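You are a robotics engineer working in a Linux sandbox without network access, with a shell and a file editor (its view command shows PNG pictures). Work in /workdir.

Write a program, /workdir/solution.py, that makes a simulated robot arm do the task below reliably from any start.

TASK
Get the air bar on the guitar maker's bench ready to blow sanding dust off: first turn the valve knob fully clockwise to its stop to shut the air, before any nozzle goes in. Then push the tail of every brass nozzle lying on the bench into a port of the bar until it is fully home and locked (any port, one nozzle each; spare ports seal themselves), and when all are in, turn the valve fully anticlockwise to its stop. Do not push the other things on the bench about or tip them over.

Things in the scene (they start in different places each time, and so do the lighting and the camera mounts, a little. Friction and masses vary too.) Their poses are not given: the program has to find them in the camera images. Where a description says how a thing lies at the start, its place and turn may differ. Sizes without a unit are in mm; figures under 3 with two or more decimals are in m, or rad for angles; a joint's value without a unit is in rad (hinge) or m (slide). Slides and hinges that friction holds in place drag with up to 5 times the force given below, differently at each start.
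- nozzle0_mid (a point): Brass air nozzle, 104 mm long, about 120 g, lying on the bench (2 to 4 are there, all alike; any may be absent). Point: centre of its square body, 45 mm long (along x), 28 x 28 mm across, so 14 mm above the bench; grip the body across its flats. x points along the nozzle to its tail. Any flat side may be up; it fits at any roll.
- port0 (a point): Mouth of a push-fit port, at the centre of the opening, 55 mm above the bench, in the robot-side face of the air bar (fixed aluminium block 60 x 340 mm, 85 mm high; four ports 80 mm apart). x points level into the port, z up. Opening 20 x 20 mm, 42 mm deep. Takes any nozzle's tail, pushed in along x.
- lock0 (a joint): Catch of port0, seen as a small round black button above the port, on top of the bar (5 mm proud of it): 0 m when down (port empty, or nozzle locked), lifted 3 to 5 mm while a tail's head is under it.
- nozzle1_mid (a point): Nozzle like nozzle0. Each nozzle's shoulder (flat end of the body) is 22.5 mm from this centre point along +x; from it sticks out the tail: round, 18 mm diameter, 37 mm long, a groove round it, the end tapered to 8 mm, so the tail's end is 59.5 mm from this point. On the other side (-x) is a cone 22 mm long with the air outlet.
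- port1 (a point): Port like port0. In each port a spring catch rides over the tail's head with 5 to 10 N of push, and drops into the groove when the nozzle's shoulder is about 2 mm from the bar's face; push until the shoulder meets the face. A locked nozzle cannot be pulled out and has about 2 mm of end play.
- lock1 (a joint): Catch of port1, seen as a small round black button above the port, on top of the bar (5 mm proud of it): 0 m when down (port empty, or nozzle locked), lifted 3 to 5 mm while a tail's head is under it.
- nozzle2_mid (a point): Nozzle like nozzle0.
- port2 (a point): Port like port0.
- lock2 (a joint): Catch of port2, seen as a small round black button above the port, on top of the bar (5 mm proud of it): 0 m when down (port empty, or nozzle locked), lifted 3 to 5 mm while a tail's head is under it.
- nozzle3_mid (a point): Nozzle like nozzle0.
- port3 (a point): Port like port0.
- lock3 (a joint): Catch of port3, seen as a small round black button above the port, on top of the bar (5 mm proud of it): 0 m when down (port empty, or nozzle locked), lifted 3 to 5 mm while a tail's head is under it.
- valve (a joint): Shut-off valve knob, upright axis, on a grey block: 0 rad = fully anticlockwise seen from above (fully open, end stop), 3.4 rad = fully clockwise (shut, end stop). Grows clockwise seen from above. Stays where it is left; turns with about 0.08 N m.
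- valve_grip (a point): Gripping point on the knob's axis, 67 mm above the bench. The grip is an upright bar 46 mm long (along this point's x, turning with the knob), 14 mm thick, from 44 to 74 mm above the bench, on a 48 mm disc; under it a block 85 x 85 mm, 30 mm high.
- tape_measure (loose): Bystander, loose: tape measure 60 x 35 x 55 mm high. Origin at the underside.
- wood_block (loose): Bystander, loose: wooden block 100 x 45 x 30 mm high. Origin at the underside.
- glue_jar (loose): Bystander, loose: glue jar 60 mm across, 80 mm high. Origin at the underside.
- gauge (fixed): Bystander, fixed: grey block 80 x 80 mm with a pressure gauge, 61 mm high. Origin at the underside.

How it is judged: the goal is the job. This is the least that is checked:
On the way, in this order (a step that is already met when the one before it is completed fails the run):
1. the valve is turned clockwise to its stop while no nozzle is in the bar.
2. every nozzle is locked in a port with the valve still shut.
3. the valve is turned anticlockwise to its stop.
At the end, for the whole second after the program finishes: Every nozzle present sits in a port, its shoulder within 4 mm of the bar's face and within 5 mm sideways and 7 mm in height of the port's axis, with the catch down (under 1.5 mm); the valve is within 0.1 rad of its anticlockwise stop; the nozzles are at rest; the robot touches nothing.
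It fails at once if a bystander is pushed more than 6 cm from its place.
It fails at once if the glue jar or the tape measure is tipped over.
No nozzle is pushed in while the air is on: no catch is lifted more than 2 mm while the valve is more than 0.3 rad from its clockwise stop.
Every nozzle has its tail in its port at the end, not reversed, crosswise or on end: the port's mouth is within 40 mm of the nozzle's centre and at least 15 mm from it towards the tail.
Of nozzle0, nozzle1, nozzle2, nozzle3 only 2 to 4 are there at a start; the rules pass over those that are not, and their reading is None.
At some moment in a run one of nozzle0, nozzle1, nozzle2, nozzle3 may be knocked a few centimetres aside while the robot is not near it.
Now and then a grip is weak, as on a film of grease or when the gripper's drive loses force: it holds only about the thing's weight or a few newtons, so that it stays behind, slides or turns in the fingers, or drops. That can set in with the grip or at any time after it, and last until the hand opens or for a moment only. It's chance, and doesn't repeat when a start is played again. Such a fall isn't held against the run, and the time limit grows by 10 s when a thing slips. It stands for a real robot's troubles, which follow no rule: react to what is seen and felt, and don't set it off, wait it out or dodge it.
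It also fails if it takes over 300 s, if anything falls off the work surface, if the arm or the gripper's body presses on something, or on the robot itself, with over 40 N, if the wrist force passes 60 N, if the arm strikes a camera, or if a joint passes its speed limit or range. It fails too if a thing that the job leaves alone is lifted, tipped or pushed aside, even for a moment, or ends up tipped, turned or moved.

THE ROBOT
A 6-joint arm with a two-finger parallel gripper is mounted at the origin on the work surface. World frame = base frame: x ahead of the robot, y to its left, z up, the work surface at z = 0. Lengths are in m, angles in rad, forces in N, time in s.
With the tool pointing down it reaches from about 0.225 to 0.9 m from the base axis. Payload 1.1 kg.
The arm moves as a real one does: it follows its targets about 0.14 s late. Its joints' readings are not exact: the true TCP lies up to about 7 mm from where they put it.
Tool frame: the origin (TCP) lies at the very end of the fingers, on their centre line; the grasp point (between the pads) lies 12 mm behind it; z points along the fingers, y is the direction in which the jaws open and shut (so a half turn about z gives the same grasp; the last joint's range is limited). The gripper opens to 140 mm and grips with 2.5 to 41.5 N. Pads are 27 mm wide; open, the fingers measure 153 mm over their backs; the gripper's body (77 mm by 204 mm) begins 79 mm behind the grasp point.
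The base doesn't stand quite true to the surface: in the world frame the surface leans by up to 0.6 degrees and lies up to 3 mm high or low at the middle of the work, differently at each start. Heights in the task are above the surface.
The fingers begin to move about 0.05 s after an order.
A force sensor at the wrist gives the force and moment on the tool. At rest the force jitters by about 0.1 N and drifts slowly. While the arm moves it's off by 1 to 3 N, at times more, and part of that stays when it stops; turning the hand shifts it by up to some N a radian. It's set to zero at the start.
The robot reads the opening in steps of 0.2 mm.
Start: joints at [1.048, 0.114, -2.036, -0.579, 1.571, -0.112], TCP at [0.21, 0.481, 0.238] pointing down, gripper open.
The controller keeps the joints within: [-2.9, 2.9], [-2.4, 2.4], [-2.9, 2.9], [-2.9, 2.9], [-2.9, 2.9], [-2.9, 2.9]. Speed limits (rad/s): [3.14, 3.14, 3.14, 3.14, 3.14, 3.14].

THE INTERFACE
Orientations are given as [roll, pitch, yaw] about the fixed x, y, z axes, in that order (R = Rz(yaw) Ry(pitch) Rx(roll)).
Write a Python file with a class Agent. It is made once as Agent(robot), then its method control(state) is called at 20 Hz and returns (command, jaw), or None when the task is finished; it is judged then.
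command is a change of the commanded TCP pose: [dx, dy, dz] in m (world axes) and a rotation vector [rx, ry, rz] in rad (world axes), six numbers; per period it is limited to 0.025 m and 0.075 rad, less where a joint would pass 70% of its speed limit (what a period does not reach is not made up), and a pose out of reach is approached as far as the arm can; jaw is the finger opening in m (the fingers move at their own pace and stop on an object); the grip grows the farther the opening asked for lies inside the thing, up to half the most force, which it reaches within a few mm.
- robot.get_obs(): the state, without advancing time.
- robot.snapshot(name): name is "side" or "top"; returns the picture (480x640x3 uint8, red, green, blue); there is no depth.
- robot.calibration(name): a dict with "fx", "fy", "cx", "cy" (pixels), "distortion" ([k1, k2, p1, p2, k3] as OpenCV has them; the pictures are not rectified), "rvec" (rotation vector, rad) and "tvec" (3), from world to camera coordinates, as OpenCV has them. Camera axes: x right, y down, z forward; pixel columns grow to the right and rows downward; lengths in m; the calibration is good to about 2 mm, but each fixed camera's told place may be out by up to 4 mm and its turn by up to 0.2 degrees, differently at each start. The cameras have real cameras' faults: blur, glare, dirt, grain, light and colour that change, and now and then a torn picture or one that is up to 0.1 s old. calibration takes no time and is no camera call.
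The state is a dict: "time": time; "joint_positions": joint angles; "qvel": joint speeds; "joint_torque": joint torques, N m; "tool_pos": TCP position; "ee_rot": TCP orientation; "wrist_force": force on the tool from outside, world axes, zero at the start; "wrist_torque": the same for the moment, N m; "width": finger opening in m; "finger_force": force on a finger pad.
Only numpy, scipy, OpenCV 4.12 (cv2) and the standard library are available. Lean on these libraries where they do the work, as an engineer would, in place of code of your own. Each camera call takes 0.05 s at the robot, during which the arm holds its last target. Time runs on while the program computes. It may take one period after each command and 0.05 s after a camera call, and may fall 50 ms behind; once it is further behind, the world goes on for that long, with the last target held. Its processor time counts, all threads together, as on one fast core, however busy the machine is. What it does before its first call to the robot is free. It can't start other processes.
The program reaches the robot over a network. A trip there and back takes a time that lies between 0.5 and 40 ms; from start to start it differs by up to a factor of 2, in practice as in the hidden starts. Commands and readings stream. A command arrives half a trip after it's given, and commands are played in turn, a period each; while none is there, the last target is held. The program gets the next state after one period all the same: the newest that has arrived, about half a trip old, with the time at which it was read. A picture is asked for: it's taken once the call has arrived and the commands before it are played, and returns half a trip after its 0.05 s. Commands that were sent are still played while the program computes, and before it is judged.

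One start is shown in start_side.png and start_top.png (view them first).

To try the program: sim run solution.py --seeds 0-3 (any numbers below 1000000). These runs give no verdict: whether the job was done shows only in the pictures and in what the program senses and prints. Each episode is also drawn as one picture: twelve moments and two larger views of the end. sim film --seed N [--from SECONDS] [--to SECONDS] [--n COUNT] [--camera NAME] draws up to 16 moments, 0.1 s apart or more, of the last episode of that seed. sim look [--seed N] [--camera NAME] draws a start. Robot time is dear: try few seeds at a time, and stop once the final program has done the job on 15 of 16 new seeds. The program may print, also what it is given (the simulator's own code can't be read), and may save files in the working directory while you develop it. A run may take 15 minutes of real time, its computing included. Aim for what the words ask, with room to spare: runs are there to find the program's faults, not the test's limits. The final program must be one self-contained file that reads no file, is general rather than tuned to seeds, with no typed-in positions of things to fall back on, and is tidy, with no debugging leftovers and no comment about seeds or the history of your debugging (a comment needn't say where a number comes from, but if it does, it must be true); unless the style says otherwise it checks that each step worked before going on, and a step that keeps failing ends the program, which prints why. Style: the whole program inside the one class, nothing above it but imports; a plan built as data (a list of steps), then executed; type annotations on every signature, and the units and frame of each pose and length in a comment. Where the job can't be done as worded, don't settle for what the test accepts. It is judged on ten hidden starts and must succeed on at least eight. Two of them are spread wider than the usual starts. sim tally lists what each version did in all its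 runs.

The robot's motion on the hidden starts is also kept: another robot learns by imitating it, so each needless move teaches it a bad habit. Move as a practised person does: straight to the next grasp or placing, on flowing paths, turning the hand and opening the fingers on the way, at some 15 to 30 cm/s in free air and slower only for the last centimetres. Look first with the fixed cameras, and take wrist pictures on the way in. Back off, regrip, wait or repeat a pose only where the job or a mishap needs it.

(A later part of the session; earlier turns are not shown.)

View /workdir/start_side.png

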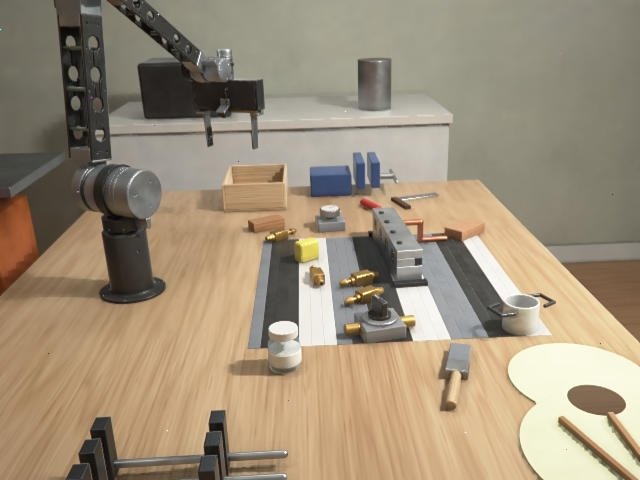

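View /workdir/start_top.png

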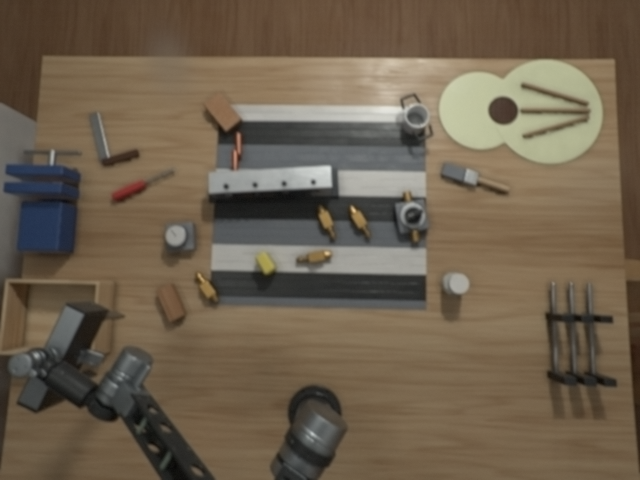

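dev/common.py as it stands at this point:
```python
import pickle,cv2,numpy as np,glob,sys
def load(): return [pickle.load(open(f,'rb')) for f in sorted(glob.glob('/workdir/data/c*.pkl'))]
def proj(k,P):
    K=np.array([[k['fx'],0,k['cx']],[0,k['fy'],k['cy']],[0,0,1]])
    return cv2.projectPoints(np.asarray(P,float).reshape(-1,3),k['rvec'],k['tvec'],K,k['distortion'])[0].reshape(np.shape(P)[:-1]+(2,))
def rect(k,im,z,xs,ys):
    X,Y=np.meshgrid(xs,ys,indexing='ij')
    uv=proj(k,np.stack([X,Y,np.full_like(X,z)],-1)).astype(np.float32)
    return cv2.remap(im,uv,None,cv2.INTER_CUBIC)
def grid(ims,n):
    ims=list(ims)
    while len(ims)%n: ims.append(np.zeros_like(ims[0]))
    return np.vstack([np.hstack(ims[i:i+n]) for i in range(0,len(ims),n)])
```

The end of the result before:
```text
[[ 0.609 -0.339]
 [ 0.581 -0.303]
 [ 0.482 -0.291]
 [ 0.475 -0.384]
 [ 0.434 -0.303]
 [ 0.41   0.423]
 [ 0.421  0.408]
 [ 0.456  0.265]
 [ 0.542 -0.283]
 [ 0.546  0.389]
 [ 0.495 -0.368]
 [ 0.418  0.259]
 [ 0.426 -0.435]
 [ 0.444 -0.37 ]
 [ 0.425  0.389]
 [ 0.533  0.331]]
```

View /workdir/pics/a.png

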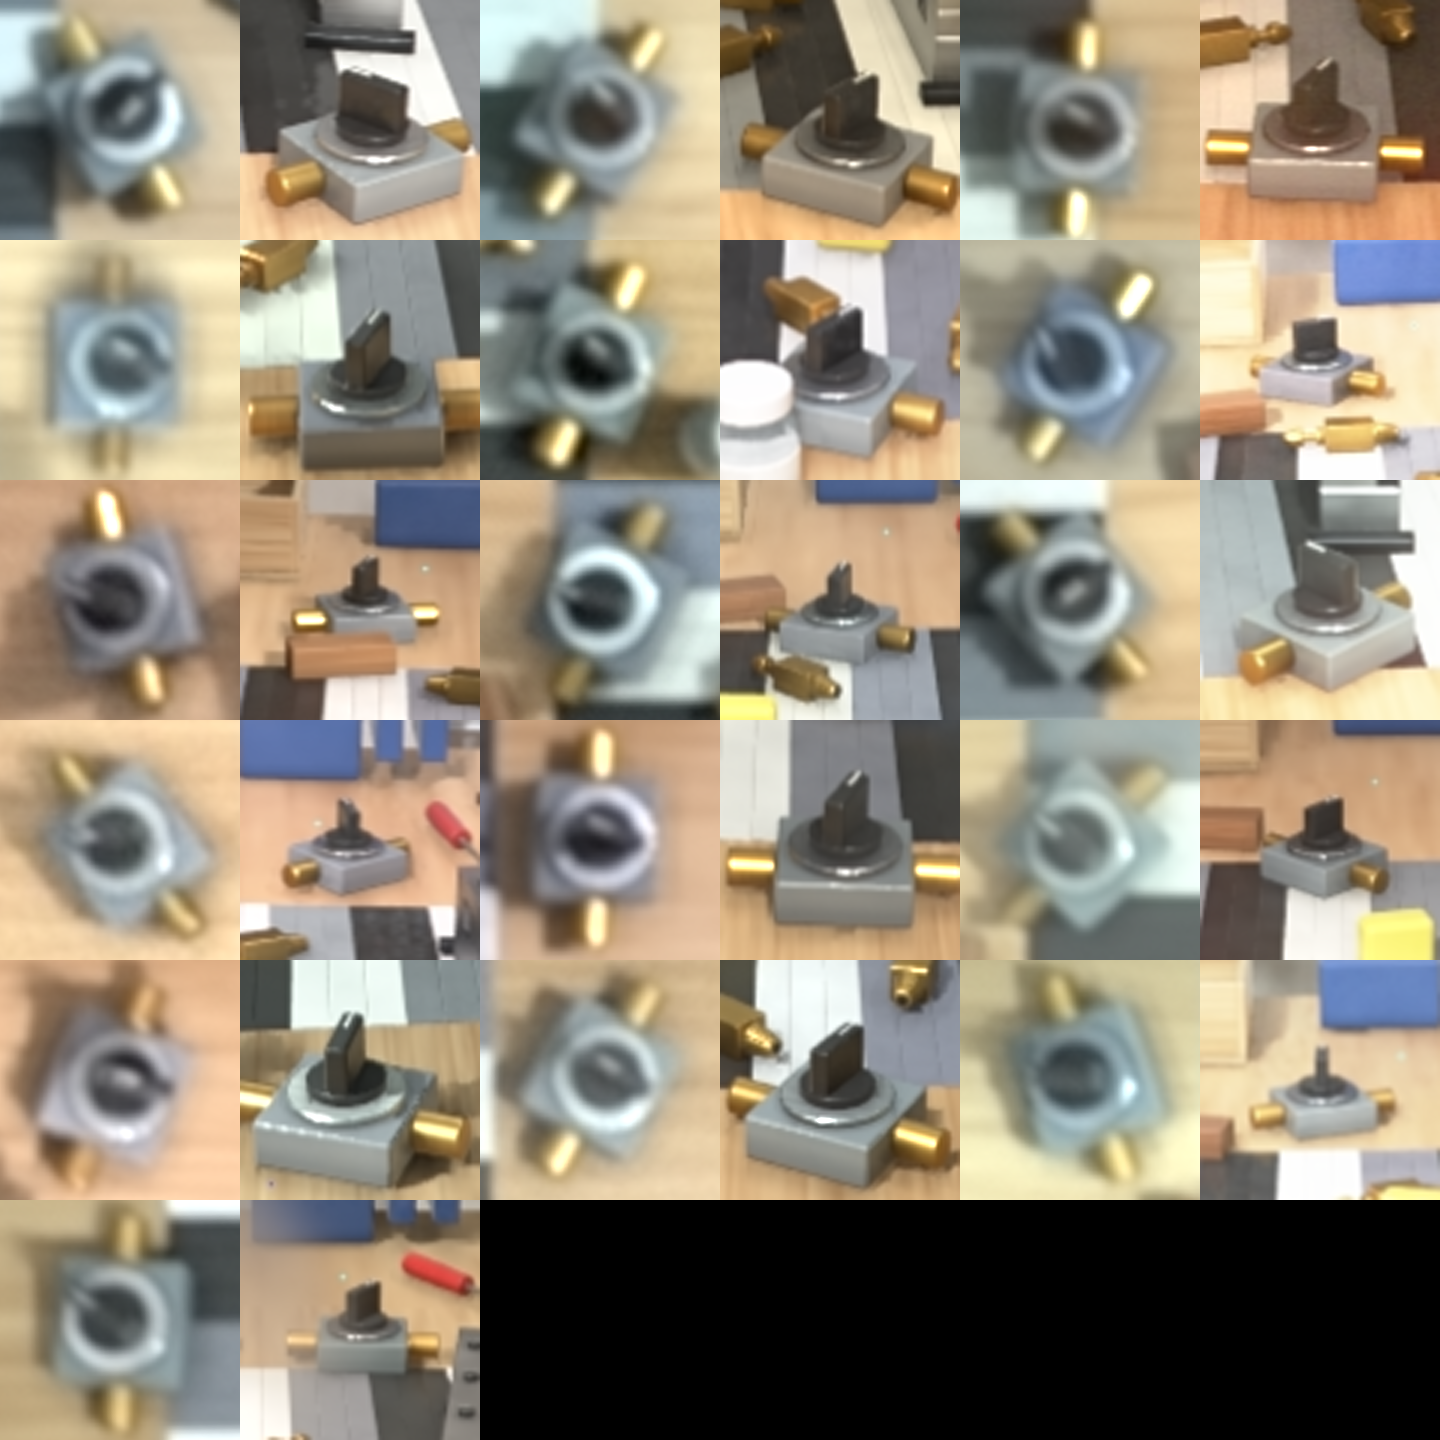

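```bash
cd /workdir; cat > dev/vis.py <<'E'
import cv2, numpy as np
from scipy.spatial.transform import Rotation
from scipy import ndimage
class V:
    GRID=0.003
    AREA=((0.15,0.85),(-0.60,0.60))
    BLUR={'top':1.2,'side':0.7}
    def __init__(s,cal):
        s.cal=cal; s.eye={}
        s.R={}
        for n,k in cal.items():
            s.R[n]=cv2.Rodrigues(k['rvec'])[0]; s.eye[n]=-s.R[n].T@k['tvec']
        s.maps={}
    def project(s,cam,P):
        k=s.cal[cam]
        c=np.asarray(P)@s.R[cam].T+k['tvec']
        xy=c[...,:2]/c[...,2:]
        r2=(xy**2).sum(-1,keepdims=True)
        k1,k2,_,_,k3=k['distortion']
        return xy*(1+r2*(k1+r2*(k2+r2*k3)))*[k['fx'],k['fy']]+[k['cx'],k['cy']]
    def back(s,cam,uv,z):
        k=s.cal[cam];K=np.array([[k['fx'],0,k['cx']],[0,k['fy'],k['cy']],[0,0,1]])
        ray=np.append(cv2.undistortPoints(np.reshape(uv,(1,1,2)).astype(float),K,k['distortion']).ravel(),1)@s.R[cam]
        return s.eye[cam]+ray*(z-s.eye[cam][2])/ray[2]
    def plan(s,img,z):
        if z not in s.maps:
            X,Y=np.meshgrid(*[np.arange(a,b,s.GRID) for a,b in s.AREA],indexing='ij')
            s.maps[z]=s.project('top',np.dstack([X,Y,np.full_like(X,z)])).astype(np.float32)
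        return cv2.remap(img,s.maps[z],None,cv2.INTER_LINEAR,borderMode=cv2.BORDER_REPLICATE)
    def xy(s,cell): return np.array(s.AREA)[:,0]+np.asarray(cell)*s.GRID
    def balance(s,cam,img):
        g=np.mgrid[.33:.65:.01,-.25:.25:.01,0:1].reshape(3,-1).T
        u,v=s.project(cam,g).round().astype(int).T
        q=img[v,u].astype(np.float32)+1
        w=np.median(q/q.mean(1,keepdims=True),0)*q.mean()/110
        return img.astype(np.float32)*(1/w).astype(np.float32)
    @staticmethod
    def yellow(im):
        r,g,b=cv2.split(im)
        return np.maximum(np.minimum(r,g)-b,0)/(np.maximum(r,g)+20)
    def features(s,im):
        im=cv2.GaussianBlur(im,(0,0),0.6)
        y=s.yellow(im); l=np.log(im@np.float32([.3,.55,.15])+30)
        e=np.zeros(y.shape+(2,),np.float32);m=0.035**2
        for c in (l,y):
            gx,gy=cv2.Sobel(c,-1,1,0,scale=1/8),cv2.Sobel(c,-1,0,1,scale=1/8)
            e+=np.dstack([gx*gx-gy*gy,2*gx*gy]);m=m+gx*gx+gy*gy
        return e/m[...,None],y
    @staticmethod
    def box(x,y,z): return np.array([[a,b,c] for a in x for b in y for c in z])/1000
    @staticmethod
    def lathe(prof,axis,at=(0,0,0)):
        t=np.linspace(0,2*np.pi,20,endpoint=False)
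        p=np.vstack([np.c_[np.full(20,h),r*np.cos(t),r*np.sin(t)] for h,r in prof])
        return (np.roll(p,axis,1)+at)/1000
    def nozzle(s):
        B=(150,125,50)
        L=lambda *p:[(s.lathe(p,0),B)]
        return [L((-44.5,6),(-22.5,11)),[(s.box((-22.5,22.5),(-14,14),(-14,14)),(105,85,30)),(s.box((-22.5,22.5),(-14,14),(14,)),B)],
                L((22.5,9),(31,9)),L((31,5.5),(42,5.5)),L((42,8),(44,9),(50,9),(59.5,4))]
    def block(s):
        B=(150,125,50)
        return [[(s.lathe(((-70,11),(-42,11)),0,(0,0,15)),B)],[(s.lathe(((70,11),(42,11)),0,(0,0,15)),B)],
                [(s.box((-42.5,42.5),(-42.5,42.5),(0,30)),(110,110,110)),(s.box((-42.5,42.5),(-42.5,42.5),(30,)),(130,130,130)),
                 (s.lathe(((30,35),(34,35)),2),(175,175,175)),(s.lathe(((35,24),(44,24)),2),(45,45,45))]]
    def knob(s):
        return [[(s.lathe(((35,24),(44,24)),2),(50,50,50)),(s.box((-23,23),(-7,7),(44,74)),(35,35,35)),(s.box((-23,23),(-7,7),(74,)),(55,55,55)),(s.box((3,21),(-1.5,1.5),(74,)),(220,220,220))]]
    def draw(s,cam,parts,pos,R,corner,size,bg):
        im=np.full((size[1]*3,size[0]*3,3),bg,np.uint8)
        for part in sorted(parts,key=lambda p:-np.linalg.norm(R@p[0][0].mean(0)+pos-s.eye[cam])):
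            for pts,col in part:
                uv=(s.project(cam,pts@R.T+pos)-corner)*3+1
                cv2.fillConvexPoly(im,cv2.convexHull((uv*16).round().astype(np.int32)),col,shift=4)
        return cv2.GaussianBlur(cv2.resize(im,tuple(size),interpolation=cv2.INTER_AREA).astype(np.float32),(0,0),s.BLUR[cam])
    def match(s,cam,img,parts,pos,Rs,reach,wy=1.,wl=0.,bg=200):
        pts=np.vstack([p for part in parts for p,_ in part])
        uv=s.project(cam,np.vstack([pts@R.T for R in Rs])+pos)
        lo=np.floor(uv.min(0)).astype(int)-5; size=np.ceil(uv.max(0)).astype(int)+6-lo
        win=cv2.getRectSubPix(img,tuple(size+2*reach),tuple(lo+(size-1)/2))
        E,Y=s.features(win)
        out=[]
        for R in Rs:
            t=s.draw(cam,parts,pos,R,lo,size,bg)
            e,y=s.features(t)
            sc=cv2.matchTemplate(E,e,cv2.TM_CCORR)/(e*e).sum()
            if wy: sc+=wy*cv2.matchTemplate(Y,y,cv2.TM_CCOEFF_NORMED)
            if wl: sc+=wl*cv2.matchTemplate(win[...,1].copy(),t[...,1].copy(),cv2.TM_CCOEFF_NORMED)
            out.append(sc/(1+wy+wl))
        return np.array(out)
    @staticmethod
    def peak(a):
        i=np.array(np.unravel_index(a.argmax(),a.shape)); f=i.astype(float)
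        for d,e in enumerate(np.eye(a.ndim,dtype=int)):
            if 0<i[d]<a.shape[d]-1:
                l,c,r=a[tuple(i-e)],a[tuple(i)],a[tuple(i+e)]
                f[d]+=0.5*(l-r)/min(l-2*c+r,-1e-9)
        return f
    @staticmethod
    def Rz(a): return Rotation.from_euler('z',a).as_matrix()
    def find_bar(s,top):
        g=s.plan(np.log(top[...,1]+20),0.088)
        d=cv2.morphologyEx(cv2.GaussianBlur(g,(0,0),.8),cv2.MORPH_BLACKHAT,np.ones((7,7),np.uint8))
        d=cv2.GaussianBlur(d,(0,0),1)
        best=(0,)
        for a in np.arange(-.8,.8,.02):
            offs=np.outer([.12,.04,-.04,-.12],[-np.sin(a),np.cos(a)])/s.GRID
            m=np.min([np.roll(d,-o.round().astype(int),(0,1)) for o in offs],0)
            if m.max()>best[0]: best=(m.max(),np.unravel_index(m.argmax(),m.shape)+offs)
        P=[]
        for c in best[1].round().astype(int):
            P.append(s.xy(c-2+s.peak(d[c[0]-2:c[0]+3,c[1]-2:c[1]+3])))
        P=np.array(P);v=np.array([3,1,-1,-3])@P
        return P.mean(0),np.arctan2(-v[0],v[1]),best[0],P
    def peaks(s,m,n,r):
        m=m.copy();o=[]
        for _ in range(n):
            _,v,_,(j,i)=cv2.minMaxLoc(m);o.append((v,i,j));cv2.circle(m,(j,i),r,-1,-1)
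        return o
    def find_valve(s,views):
        top=views['top']
        g=s.plan(top[...,1].copy(),0.04)
        r=np.hypot(*np.mgrid[-12:13,-12:13])*s.GRID
        t=cv2.GaussianBlur(np.float32(r>.024)-.3*np.float32(r>.036),(0,0),1)
        m=np.pad(cv2.matchTemplate(g,t,cv2.TM_CCOEFF_NORMED),12)
        res=[]
        yaws=np.arange(-.5,.5,1/18)*np.pi
        for v,i,j in s.peaks(m,4,15):
            pos=np.append(s.xy((i,j)),0)
            sc=s.match('top',top,s.block(),pos,[s.Rz(a) for a in yaws],4,.5,.5,100)
            k=s.peak(sc)
            res.append((sc.max(),v,pos,np.interp(k[0],range(18),yaws),k[:0:-1]-4))
        res.sort(key=lambda r:-r[0])
        sc,v,pos,yaw,off=res[0]
        pos=s.back('top',s.project('top',pos+[0,0,.035])+off,.035)*[1,1,0]
        return pos,yaw,[(round(float(r[0]),2),round(r[1],2)) for r in res]
    def knob_yaw(s,views,pos):
        yaws=np.arange(0,2*np.pi,np.pi/18);Rs=[s.Rz(a) for a in yaws]
        a=s.match('top',views['top'],s.knob(),pos,Rs,1,0,1,170).max((1,2))
        b=s.match('side',views['side'],s.knob(),pos,Rs,6,0,.5,150).max((1,2))
        return a,b,yaws
    def candidates(s,top):
        y=s.plan(s.yellow(cv2.GaussianBlur(top,(0,0),.8)),0.02)
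        y=cv2.morphologyEx(y,cv2.MORPH_TOPHAT,np.ones((19,19),np.uint8))
        y=cv2.resize(y,None,fx=.5,fy=.5,interpolation=cv2.INTER_AREA)
        X,Y=np.mgrid[-11:12,-11:12]*2*s.GRID
        ms=[];yaws=np.arange(12)*np.pi/12
        for a in yaws:
            u,v=X*np.cos(a)+Y*np.sin(a),Y*np.cos(a)-X*np.sin(a)
            t=np.exp(-(u/.045)**4-(v/.014)**2);w=np.exp(-(u/.062)**4-(v/.032)**4)
            t=t-w*t.sum()/w.sum()
            ms.append(cv2.filter2D(y,-1,np.float32(t/(t*t).sum())))
        ms=np.array(ms)
        return [(v,s.xy((2*i+.5,2*j+.5)),yaws[ms[:,i,j].argmax()]) for v,i,j in s.peaks(ms.max(0),10,7)]
    def fit_nozzle(s,views,xy,yaw):
        res=[];pos=np.append(xy,.014);d=np.linspace(-.24,.24,5)
        for a in(yaw,yaw+np.pi):
            sc=s.match('top',views['top'],s.nozzle(),pos,[s.Rz(a+e) for e in d],7)
            k=s.peak(sc);p=s.back('top',s.project('top',pos)+k[:0:-1]-7,.014);b=a+np.interp(k[0],range(5),d)
            s2=s.match('side',views['side'],s.nozzle(),p,[s.Rz(b)],6)
            res.append((sc.max(),s2.max(),p,b,s.peak(s2[0])[::-1]-6))
        return sorted(res,key=lambda r:-r[0]-.5*r[1])
E
cat > dev/t1.py <<'E'
from common import *
from vis import V
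import time
cv2.setNumThreads(1)
D=load();o=[]
for n,d in enumerate(D):
    v=V(d['cal']);t0=time.process_time()
    vw={c:v.balance(c,np.mean(d[c][:1],0)) for c in('top','side')}
    c,a,q,P=v.find_bar(vw['top']);t1=time.process_time()
    print(n,'bar',c.round(3),round(a,3),round(q,2),np.linalg.norm(np.diff(P,axis=0),axis=1).round(4))
    p,y,r=v.find_valve(vw);t2=time.process_time()
    A,B,ys=v.knob_yaw(vw,p);t3=time.process_time()
    rel=lambda s:round((y+np.pi/2-ys[s.argmax()]+np.pi)%(2*np.pi)-np.pi,2)
    print('   valve',p.round(3),round(y,2),r,'rel',rel(A),rel(B),rel(A+B),A.max().round(2),B.max().round(2))
    for val,xy,yaw in v.candidates(vw['top']):
        if val<.08: continue
        f=v.fit_nozzle(vw,xy,yaw)
        print('     %.2f'%val,f[0][2][:2].round(3),'%.2f  top %.2f %.2f side %.2f %.2f'%(f[0][3],f[0][0],f[1][0],f[0][1],f[1][1]),f[0][4].round(1))
    print('   t',np.diff([t0,t1,t2,t3,time.process_time()]).round(2))
E
OMP_NUM_THREADS=1 python3 dev/t1.py
```

```text
0 bar [0.654 0.037] -0.158 0.35 [0.08   0.0807 0.0799]
   valve [ 0.619 -0.348  0.   ] 0.5 [(0.43, 0.71), (0.13, 0.64), (0.11, 0.6), (0.07, 0.6)] rel -0.37 -0.2 -0.37 0.65 0.68
     0.33 [0.589 0.203] 2.99  top 0.80 0.72 side 0.72 0.59 [-2.2 -1.4]
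     0.32 [ 0.497 -0.278] 0.92  top 0.74 0.62 side 0.76 0.67 [-2.3 -0.8]
     0.27 [0.416 0.043] 0.50  top 0.49 0.48 side 0.39 0.37 [-1.7 -2.8]
     0.17 [0.497 0.328] 6.17  top 0.36 0.34 side 0.16 0.12 [-6.   0.5]
     0.16 [0.799 0.118] 2.90  top 0.71 0.65 side 0.46 0.45 [-0.8  1.8]
     0.15 [0.562 0.208] 6.26  top 0.56 0.50 side 0.59 0.63 [ 6.  -0.9]
     0.14 [ 0.493 -0.285] 0.92  top 0.61 0.55 side 0.76 0.65 [-0.5 -2.2]
     0.13 [0.605 0.204] 3.12  top 0.50 0.45 side 0.59 0.49 [-6.  -1.2]
     0.13 [ 0.668 -0.316] 2.07  top 0.34 0.28 side 0.18 0.17 [-6. -6.]
     0.13 [ 0.381 -0.321] 3.12  top 0.26 0.25 side 0.02 -0.04 [6. 6.]
   t [0.12 0.35 0.14 0.46]
1 bar [ 0.674 -0.003] 0.027 0.32 [0.0803 0.0793 0.0798]
   valve [ 0.586 -0.308  0.   ] -0.54 [(0.39, 0.76), (0.16, 0.7), (0.16, 0.62), (0.12, 0.61)] rel 0.33 0.16 0.16 0.7 0.53
     0.34 [ 0.402 -0.011] 3.34  top 0.51 0.51 side 0.34 0.33 [ 3.8 -6. ]
     0.34 [ 0.547 -0.009] 2.89  top 0.79 0.73 side 0.78 0.63 [-0.6  2.3]
     0.33 [ 0.512 -0.132] 0.62  top 0.83 0.74 side 0.75 0.65 [1.  2.4]
     0.27 [ 0.412 -0.103] 4.33  top 0.79 0.70 side 0.55 0.55 [1.1 3. ]
     0.26 [0.432 0.13 ] 4.68  top 0.81 0.76 side 0.43 0.43 [0.7 4. ]
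     0.18 [ 0.542 -0.27 ] 1.29  top 0.45 0.35 side 0.29 0.33 [-1.7 -0.7]
     0.17 [ 0.502 -0.135] 0.62  top 0.65 0.54 side 0.74 0.64 [6.  1.9]
     0.16 [ 0.865 -0.551] 4.95  top 0.41 0.37 side 0.16 0.19 [3.2 4.4]
     0.16 [ 0.526 -0.003] -0.24  top 0.58 0.51 side 0.64 0.63 [6.  2.9]
     0.15 [ 0.533 -0.119] 3.74  top 0.60 0.53 side 0.64 0.63 [-6.   4.7]
   t [0.09 0.3  0.15 0.4 ]
2 bar [ 0.666 -0.1  ] -0.137 0.35 [0.0794 0.0803 0.08  ]
   valve [ 0.479 -0.295  0.   ] -0.13 [(0.41, 0.82), (0.17, 0.65), (0.14, 0.62), (0.13, 0.63)] rel 0.39 0.22 0.39 0.73 0.58
     0.35 [ 0.541 -0.075] 1.91  top 0.78 0.76 side 0.72 0.59 [-0.6 -1.3]
     0.35 [0.376 0.017] 3.50  top 0.52 0.49 side 0.37 0.36 [ 2.8 -3.8]
     0.33 [0.569 0.175] 2.07  top 0.84 0.78 side 0.66 0.64 [-1.2 -0.7]
     0.32 [ 0.406 -0.12 ] 0.38  top 0.72 0.69 side 0.69 0.56 [ 0.7 -1.4]
     0.18 [ 0.859 -0.549] 4.95  top 0.42 0.37 side 0.40 0.31 [4.  2.2]
     0.17 [ 0.546 -0.092] 4.89  top 0.61 0.61 side 0.61 0.58 [-4. -6.]
     0.17 [ 0.535 -0.049] 1.93  top 0.56 0.57 side 0.73 0.69 [2.5 3.2]
     0.17 [0.561 0.197] 5.13  top 0.61 0.56 side 0.66 0.65 [0.8 1.3]
     0.17 [ 0.796 -0.013] 6.12  top 0.68 0.65 side 0.36 0.34 [3.  2.9]
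     0.15 [ 0.425 -0.114] 3.50  top 0.56 0.47 side 0.57 0.64 [-6.  -0.6]
   t [0.11 0.29 0.16 0.41]
3 bar [0.612 0.114] 0.143 0.36 [0.0799 0.0795 0.0796]
   valve [ 0.475 -0.389  0.   ] -0.01 [(0.34, 0.83), (0.16, 0.66), (0.15, 0.63), (0.15, 0.63)] rel 0.34 0.34 0.34 0.72 0.66
     0.41 [0.474 0.019] 3.28  top 0.55 0.54 side 0.43 0.45 [ 3.4 -6. ]
     0.30 [0.508 0.082] 0.01  top 0.77 0.64 side 0.42 0.33 [-6.   3.7]
     0.26 [0.458 0.224] 2.41  top 0.71 0.67 side 0.56 0.52 [1.6 1.7]
     0.23 [ 0.416 -0.177] 3.97  top 0.76 0.70 side 0.80 0.71 [2.9 2.1]
     0.15 [0.533 0.082] 3.22  top 0.55 0.50 side 0.28 0.27 [-6.   3.4]
     0.14 [ 0.489 -0.319] 0.11  top 0.40 0.38 side -0.01 0.03 [-6.  6.]
     0.13 [0.46  0.019] 3.12  top 0.47 0.44 side 0.35 0.39 [ 6. -6.]
     0.13 [ 0.421 -0.168] 3.99  top 0.66 0.62 side 0.81 0.71 [0.2 4.1]
     0.12 [0.49  0.082] 0.02  top 0.42 0.41 side 0.44 0.41 [-1.8  3.4]
     0.12 [0.447 0.233] 5.53  top 0.66 0.55 side 0.52 0.57 [2.5 2.1]
   t [0.1  0.32 0.14 0.38]
4 bar [ 0.686 -0.016] -0.131 0.35 [0.08   0.0801 0.0798]
   valve [ 0.433 -0.305  0.   ] -0.39 [(0.49, 0.78), (0.17, 0.69), (0.17, 0.6), (0.1, 0.61)] rel 0.48 0.13 0.13 0.69 0.68
     0.39 [ 0.459 -0.035] 6.18  top 0.54 0.53 side 0.36 0.36 [-6.  -1.5]
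     0.34 [ 0.532 -0.21 ] 4.43  top 0.84 0.74 side 0.76 0.70 [-2.1 -0.3]
     0.34 [0.565 0.002] 6.00  top 0.77 0.71 side 0.78 0.64 [-1.9 -0.5]
     0.33 [0.4   0.227] 1.84  top 0.71 0.68 side 0.54 0.54 [-1.7 -0.3]
     0.33 [ 0.415 -0.171] 5.37  top 0.70 0.66 side 0.58 0.53 [-3.  -0.1]
     0.22 [ 0.377 -0.284] 4.58  top 0.39 0.39 side 0.02 0.01 [3.5 5.1]
     0.18 [ 0.419 -0.176] 5.39  top 0.65 0.66 side 0.58 0.51 [-4.8 -1.2]
     0.17 [ 0.529 -0.224] 1.29  top 0.69 0.58 side 0.70 0.74 [-1.  -1.5]
     0.16 [0.394 0.252] 4.92  top 0.58 0.51 side 0.57 0.56 [0.6 2.5]
     0.16 [0.493 0.328] 6.18  top 0.36 0.34 side 0.26 0.23 [-1.5  2.4]
   t [0.08 0.29 0.12 0.43]
5 bar [0.632 0.008] -0.072 0.32 [0.0804 0.0801 0.0793]
   valve [0.408 0.43  0.   ] -0.55 [(0.44, 0.75), (0.23, 0.62), (0.2, 0.77), (0.15, 0.66)] rel 0.5 0.15 0.33 0.62 0.71
     0.37 [0.525 0.108] 5.52  top 0.83 0.72 side 0.71 0.56 [-0.2 -1.3]
     0.36 [ 0.459 -0.032] 0.05  top 0.55 0.55 side 0.45 0.42 [-1.9 -1.8]
     0.26 [0.433 0.256] 3.18  top 0.73 0.63 side 0.66 0.56 [ 0.2 -2.4]
     0.20 [0.539 0.094] 2.43  top 0.67 0.57 side 0.55 0.66 [-4.8 -2.9]
     0.19 [ 0.557 -0.319] 0.09  top 0.42 0.40 side 0.15 0.10 [2.9 6. ]
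     0.19 [ 0.463 -0.308] 1.56  top 0.54 0.47 side 0.71 0.61 [0.1 1.4]
     0.17 [0.443 0.257] 3.16  top 0.60 0.53 side 0.66 0.57 [-3.4 -2.1]
     0.15 [0.519 0.113] 5.54  top 0.70 0.57 side 0.72 0.54 [ 2.1 -0.7]
     0.13 [0.776 0.1  ] 3.00  top 0.63 0.62 side 0.45 0.43 [6. 2.]
     0.12 [0.399 0.256] 0.02  top 0.47 0.40 side 0.45 0.38 [ 6.  -3.1]
   t [0.09 0.3  0.11 0.36]
6 bar [0.672 0.073] -0.036 0.37 [0.0798 0.0802 0.0797]
   valve [0.421 0.415 0.   ] 0.24 [(0.42, 0.79), (0.21, 0.58), (0.15, 0.61), (0.1, 0.58)] rel 0.59 0.41 0.41 0.67 0.67
     0.41 [ 0.397 -0.035] 3.11  top 0.50 0.50 side 0.38 0.36 [ 3.8 -3.5]
     0.38 [0.525 0.223] 6.06  top 0.81 0.68 side 0.71 0.58 [ 1.3 -1. ]
     0.38 [0.571 0.023] 2.32  top 0.83 0.77 side 0.74 0.70 [ 0.  -1.2]
     0.35 [ 0.46 -0.19] 3.95  top 0.71 0.65 side 0.76 0.67 [ 1.5 -1.5]
     0.32 [0.464 0.017] 5.53  top 0.55 0.50 side 0.49 0.43 [-0.1 -1.3]
     0.19 [0.562 0.036] 5.40  top 0.71 0.61 side 0.70 0.73 [2.7 0.5]
     0.18 [0.795 0.17 ] 6.15  top 0.65 0.63 side 0.43 0.37 [2.5 1.7]
     0.18 [0.514 0.225] 6.05  top 0.60 0.53 side 0.70 0.57 [ 6.  -0.8]
     0.18 [0.557 0.217] 2.95  top 0.58 0.48 side 0.58 0.47 [-6.  -1.3]
     0.15 [ 0.606 -0.41 ] 4.43  top 0.31 0.31 side 0.42 0.25 [ 1.8 -6. ]
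   t [0.09 0.3  0.12 0.41]
7 bar [0.681 0.084] 0.09 0.38 [0.0799 0.0802 0.08  ]
   valve [0.456 0.268 0.   ] -0.46 [(0.55, 0.77), (0.17, 0.73), (0.14, 0.61), (0.14, 0.63)] rel 0.06 -0.29 -0.29 0.61 0.63
     0.35 [0.373 0.001] 0.10  top 0.46 0.44 side 0.36 0.36 [2.3 0.2]
     0.30 [ 0.45  -0.031] 1.21  top 0.72 0.68 side 0.79 0.76 [0.2 2.7]
     0.30 [0.422 0.149] 2.33  top 0.74 0.71 side 0.51 0.48 [-0.2  1.7]
     0.15 [0.428 0.141] 2.30  top 0.66 0.60 side 0.50 0.48 [-2.5  0.5]
     0.15 [0.383 0.304] 2.77  top 0.26 0.20 side 0.38 0.18 [-6.  -1.1]
     0.13 [0.406 0.162] 5.50  top 0.62 0.55 side 0.49 0.51 [4.7 3.3]
     0.13 [ 0.456 -0.013] 4.36  top 0.63 0.58 side 0.77 0.79 [-1.5  4.9]
     0.12 [0.515 0.242] 5.52  top 0.35 0.30 side 0.21 0.24 [-1.   0.3]
     0.12 [0.804 0.198] 3.17  top 0.67 0.63 side 0.30 0.25 [0.8 6. ]
     0.11 [ 0.447 -0.056] 1.36  top 0.47 0.44 side 0.71 0.70 [ 2.2 -1.6]
   t [0.09 0.27 0.11 0.36]
8 bar [0.594 0.057] -0.087 0.33 [0.0802 0.08   0.0803]
   valve [ 0.551 -0.283  0.   ] 0.7 [(0.43, 0.73), (0.14, 0.6), (0.1, 0.59), (0.1, 0.61)] rel 0.0 0.18 0.0 0.65 0.55
     0.42 [ 0.4  -0.14] 5.92  top 0.54 0.54 side 0.39 0.39 [-2.7 -2.5]
     0.32 [0.429 0.013] 2.06  top 0.81 0.77 side 0.54 0.53 [-1.8 -0.6]
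     0.21 [0.379 0.283] 2.60  top 0.57 0.55 side 0.58 0.51 [-1.7 -1.4]
     0.18 [ 0.593 -0.238] 1.82  top 0.54 0.47 side 0.30 0.30 [-2. -6.]
     0.14 [0.724 0.148] 6.15  top 0.62 0.61 side 0.39 0.42 [-0.6 -0.4]
     0.12 [ 0.436 -0.003] 2.03  top 0.65 0.61 side 0.53 0.51 [-4.4 -2.9]
     0.12 [0.719 0.149] 6.15  top 0.61 0.53 side 0.40 0.31 [ 1.2 -0.3]
     0.12 [ 0.375 -0.135] 2.90  top 0.37 0.37 side 0.39 0.36 [ 6.  -2.3]
     0.11 [0.421 0.03 ] 5.20  top 0.74 0.65 side 0.54 0.58 [1.2 1.4]
     0.09 [ 0.42  -0.148] 2.90  top 0.34 0.28 side 0.25 0.28 [-6.  -3.4]
   t [0.09 0.34 0.14 0.48]
9 bar [0.663 0.017] 0.086 0.3 [0.0794 0.0797 0.0796]
   valve [0.547 0.394 0.   ] 0.64 [(0.41, 0.83), (0.16, 0.65), (0.15, 0.63), (0.14, 0.69)] rel 0.64 0.64 0.64 0.68 0.63
     0.34 [0.424 0.022] 2.64  top 0.53 0.51 side 0.40 0.36 [-6.  -1.3]
     0.30 [0.459 0.159] 3.53  top 0.72 0.68 side 0.46 0.40 [-3.5  0.2]
     0.28 [ 0.466 -0.183] 1.27  top 0.76 0.75 side 0.69 0.69 [-6.   1.3]
     0.24 [ 0.469 -0.301] 4.15  top 0.50 0.50 side 0.48 0.43 [-4.3 -0.4]
     0.15 [0.786 0.128] 3.19  top 0.64 0.62 side 0.40 0.42 [-3.7  1.9]
     0.14 [0.574 0.324] 3.16  top 0.33 0.32 side 0.40 0.37 [5.2 2.3]
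     0.13 [0.473 0.164] 3.43  top 0.64 0.56 side 0.37 0.34 [-6.   0.8]
     0.13 [ 0.461 -0.201] 1.29  top 0.63 0.50 side 0.69 0.68 [-3.  -2.3]
     0.12 [ 0.476 -0.282] 4.17  top 0.41 0.35 side 0.44 0.33 [-6.   2.7]
     0.11 [0.406 0.021] 3.16  top 0.35 0.34 side 0.38 0.38 [ 2.4 -1.4]
   t [0.09 0.26 0.13 0.47]
10 bar [ 0.686 -0.071] -0.117 0.35 [0.0797 0.0798 0.0797]
   valve [ 0.498 -0.374  0.   ] -0.03 [(0.44, 0.79), (0.17, 0.6), (0.14, 0.61), (0.11, 0.59)] rel 0.5 0.32 0.32 0.67 0.68
     0.43 [ 0.386 -0.026] 3.12  top 0.53 0.52 side 0.36 0.35 [ 1.1 -4.9]
     0.37 [ 0.518 -0.111] -0.11  top 0.86 0.78 side 0.78 0.59 [-1.  -3.1]
     0.35 [0.49  0.166] 4.34  top 0.78 0.71 side 0.67 0.65 [-1.  -3.6]
     0.33 [0.464 0.035] 5.39  top 0.68 0.57 side 0.61 0.46 [-0.9 -2.9]
     0.21 [ 0.545 -0.112] 3.01  top 0.64 0.58 side 0.56 0.43 [-6.  -3.1]
     0.19 [ 0.511 -0.319] -0.01  top 0.32 0.32 side 0.10 0.05 [4.3 6. ]
     0.17 [ 0.502 -0.108] 6.15  top 0.57 0.51 side 0.77 0.58 [ 6.  -2.7]
     0.16 [0.46  0.042] 5.35  top 0.59 0.53 side 0.63 0.48 [ 0.8 -1.7]
     0.15 [0.805 0.017] 6.26  top 0.65 0.56 side 0.26 0.27 [3.3 2.1]
     0.14 [0.479 0.015] 5.35  top 0.52 0.54 side 0.59 0.48 [-6. -6.]
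   t [0.09 0.29 0.12 0.45]
11 bar [ 0.642 -0.098] -0.149 0.23 [0.0797 0.08   0.0796]
   valve [0.418 0.264 0.   ] -0.8 [(0.37, 0.73), (0.14, 0.7), (0.14, 0.63), (0.12, 0.59)] rel -0.1 -0.28 -0.28 0.57 0.71
     0.33 [0.482 0.034] 0.50  top 0.55 0.55 side 0.41 0.39 [ 0.2 -1.2]
     0.26 [ 0.57  -0.047] 4.31  top 0.88 0.76 side 0.78 0.72 [ 1.2 -1.2]
     0.20 [ 0.433 -0.136] 2.57  top 0.67 0.65 side 0.32 0.25 [ 1.6 -0.6]
     0.13 [ 0.576 -0.031] 1.19  top 0.65 0.62 side 0.72 0.75 [-1.4  2.7]
     0.12 [0.455 0.22 ] 4.16  top 0.45 0.43 side 0.29 0.30 [ 1.8 -3.9]
     0.10 [ 0.412 -0.125] 5.73  top 0.54 0.50 side 0.25 0.23 [ 3.  -2.5]
     0.09 [0.46  0.029] 3.40  top 0.41 0.42 side 0.37 0.35 [ 6.  -2.2]
     0.09 [ 0.443 -0.141] 2.63  top 0.57 0.48 side 0.32 0.21 [-2.3 -1.9]
     0.09 [ 0.558 -0.074] 1.17  top 0.58 0.49 side 0.72 0.78 [ 4.9 -4.9]
     0.09 [ 0.826 -0.329] -0.06  top 0.33 0.33 side 0.29 0.29 [-6.   5.3]
   t [0.09 0.29 0.13 0.39]
12 bar [ 0.668 -0.061] -0.103 0.36 [0.0798 0.0803 0.0798]
   valve [ 0.422 -0.442  0.   ] -0.39 [(0.37, 0.74), (0.17, 0.64), (0.15, 0.63), (0.12, 0.61)] rel -0.22 -0.22 -0.22 0.7 0.69
     0.41 [ 0.367 -0.045] 5.42  top 0.57 0.54 side 0.43 0.46 [-6.  -3.2]
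     0.34 [0.514 0.173] 0.79  top 0.81 0.72 side 0.68 0.63 [-3.2 -0.3]
     0.34 [0.539 0.023] 5.34  top 0.81 0.69 side 0.72 0.62 [-3.7 -0.9]
     0.33 [ 0.559 -0.157] 4.11  top 0.85 0.75 side 0.73 0.67 [-3.8 -1.6]
     0.31 [ 0.468 -0.023] 2.30  top 0.69 0.62 side 0.69 0.63 [-3.7 -0.7]
     0.18 [0.527 0.185] 3.92  top 0.65 0.60 side 0.62 0.62 [-5.5  0.6]
     0.18 [ 0.552 -0.17 ] 1.03  top 0.66 0.59 side 0.67 0.72 [-2.5 -2.8]
     0.16 [0.538 0.03 ] 5.26  top 0.72 0.55 side 0.72 0.63 [-2.6 -0. ]
     0.15 [ 0.473 -0.026] 2.29  top 0.64 0.51 side 0.68 0.59 [-6.  -1.2]
     0.15 [0.508 0.166] 0.77  top 0.68 0.58 side 0.66 0.62 [-1.1 -1.3]
   t [0.09 0.26 0.13 0.38]
13 bar [0.665 0.029] -0.076 0.32 [0.0798 0.0804 0.0801]
   valve [ 0.446 -0.38   0.   ] -0.5 [(0.45, 0.82), (0.17, 0.7), (0.15, 0.63), (0.13, 0.62)] rel 0.02 0.02 0.02 0.65 0.72
     0.39 [ 0.38  -0.045] 0.02  top 0.55 0.54 side 0.39 0.38 [-6.  -1.7]
     0.35 [0.514 0.114] 6.03  top 0.83 0.72 side 0.74 0.57 [-2.4 -0.8]
     0.32 [ 0.506 -0.169] 1.30  top 0.79 0.72 side 0.74 0.71 [-2.1  0.2]
     0.31 [0.469 0.004] 1.90  top 0.80 0.74 side 0.70 0.69 [-2.3 -0.1]
     0.30 [ 0.375 -0.251] 2.40  top 0.80 0.68 side 0.74 0.64 [-2.2 -1.3]
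     0.18 [0.539 0.109] 2.85  top 0.59 0.55 side 0.55 0.45 [-6.  -0.8]
     0.16 [0.496 0.119] -0.18  top 0.49 0.50 side 0.75 0.56 [4.6 0.1]
     0.15 [ 0.49  -0.324] 3.01  top 0.37 0.33 side 0.05 0.01 [6. 6.]
     0.14 [0.464 0.023] 5.02  top 0.67 0.54 side 0.66 0.68 [-0.5  2.4]
     0.14 [0.803 0.122] 3.00  top 0.63 0.61 side 0.43 0.44 [-2.   3.3]
   t [0.09 0.27 0.12 0.43]
14 bar [0.665 0.006] 0.119 0.31 [0.0799 0.0799 0.0805]
   valve [0.428 0.393 0.   ] 0.31 [(0.36, 0.78), (0.18, 0.63), (0.15, 0.66), (0.14, 0.62)] rel 0.49 0.31 0.31 0.65 0.66
     0.42 [0.512 0.053] 5.94  top 0.57 0.54 side 0.39 0.37 [-2.9  0.6]
     0.36 [ 0.554 -0.117] 5.27  top 0.84 0.74 side 0.78 0.68 [-0.5  1.4]
     0.33 [0.491 0.144] 3.39  top 0.78 0.71 side 0.49 0.37 [1.3 3.1]
     0.30 [ 0.439 -0.019] 4.66  top 0.75 0.73 side 0.79 0.74 [-0.6  3.3]
     0.22 [ 0.353 -0.271] 2.97  top 0.73 0.61 side 0.42 0.38 [6.  2.5]
     0.18 [0.472 0.14 ] 0.26  top 0.62 0.54 side 0.37 0.38 [6.  2.5]
     0.18 [0.46  0.331] 3.25  top 0.37 0.36 side 0.28 0.22 [6.  4.9]
     0.17 [ 0.553 -0.108] 5.26  top 0.67 0.59 side 0.78 0.68 [0.6 3.1]
     0.15 [ 0.439 -0.044] 1.54  top 0.65 0.57 side 0.74 0.77 [-0.7  0.4]
     0.15 [ 0.568 -0.14 ] 2.13  top 0.63 0.59 side 0.68 0.70 [-6. -2.]
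   t [0.09 0.29 0.12 0.38]
15 bar [0.601 0.014] -0.147 0.33 [0.0799 0.0799 0.0801]
   valve [0.536 0.339 0.   ] -0.1 [(0.48, 0.84), (0.17, 0.64), (0.16, 0.63), (0.15, 0.6)] rel 0.43 0.25 0.43 0.62 0.69
     0.44 [ 0.437 -0.059] -0.07  top 0.55 0.50 side 0.42 0.36 [-2.  1.]
     0.32 [0.448 0.05 ] 1.04  top 0.77 0.72 side 0.36 0.37 [-0.5  3. ]
     0.30 [0.359 0.265] 3.46  top 0.76 0.68 side 0.54 0.46 [0.1 0.6]
     0.16 [0.443 0.04 ] 1.03  top 0.68 0.62 side 0.38 0.42 [-2.9  6. ]
     0.13 [0.371 0.273] 3.38  top 0.56 0.47 side 0.54 0.46 [-4.6  1.8]
     0.13 [0.327 0.257] 0.32  top 0.39 0.30 side 0.44 0.35 [6.  0.6]
     0.13 [ 0.455 -0.058] 0.02  top 0.38 0.39 side 0.35 0.31 [-6.   1.2]
     0.12 [ 0.365 -0.319] 6.26  top 0.35 0.36 side 0.01 -0.02 [ 4. -6.]
     0.12 [0.731 0.1  ] 6.07  top 0.59 0.58 side 0.36 0.32 [1.9 2.6]
     0.12 [ 0.412 -0.059] 3.16  top 0.38 0.36 side 0.34 0.34 [6.  0.7]
   t [0.09 0.29 0.12 0.4 ]
```

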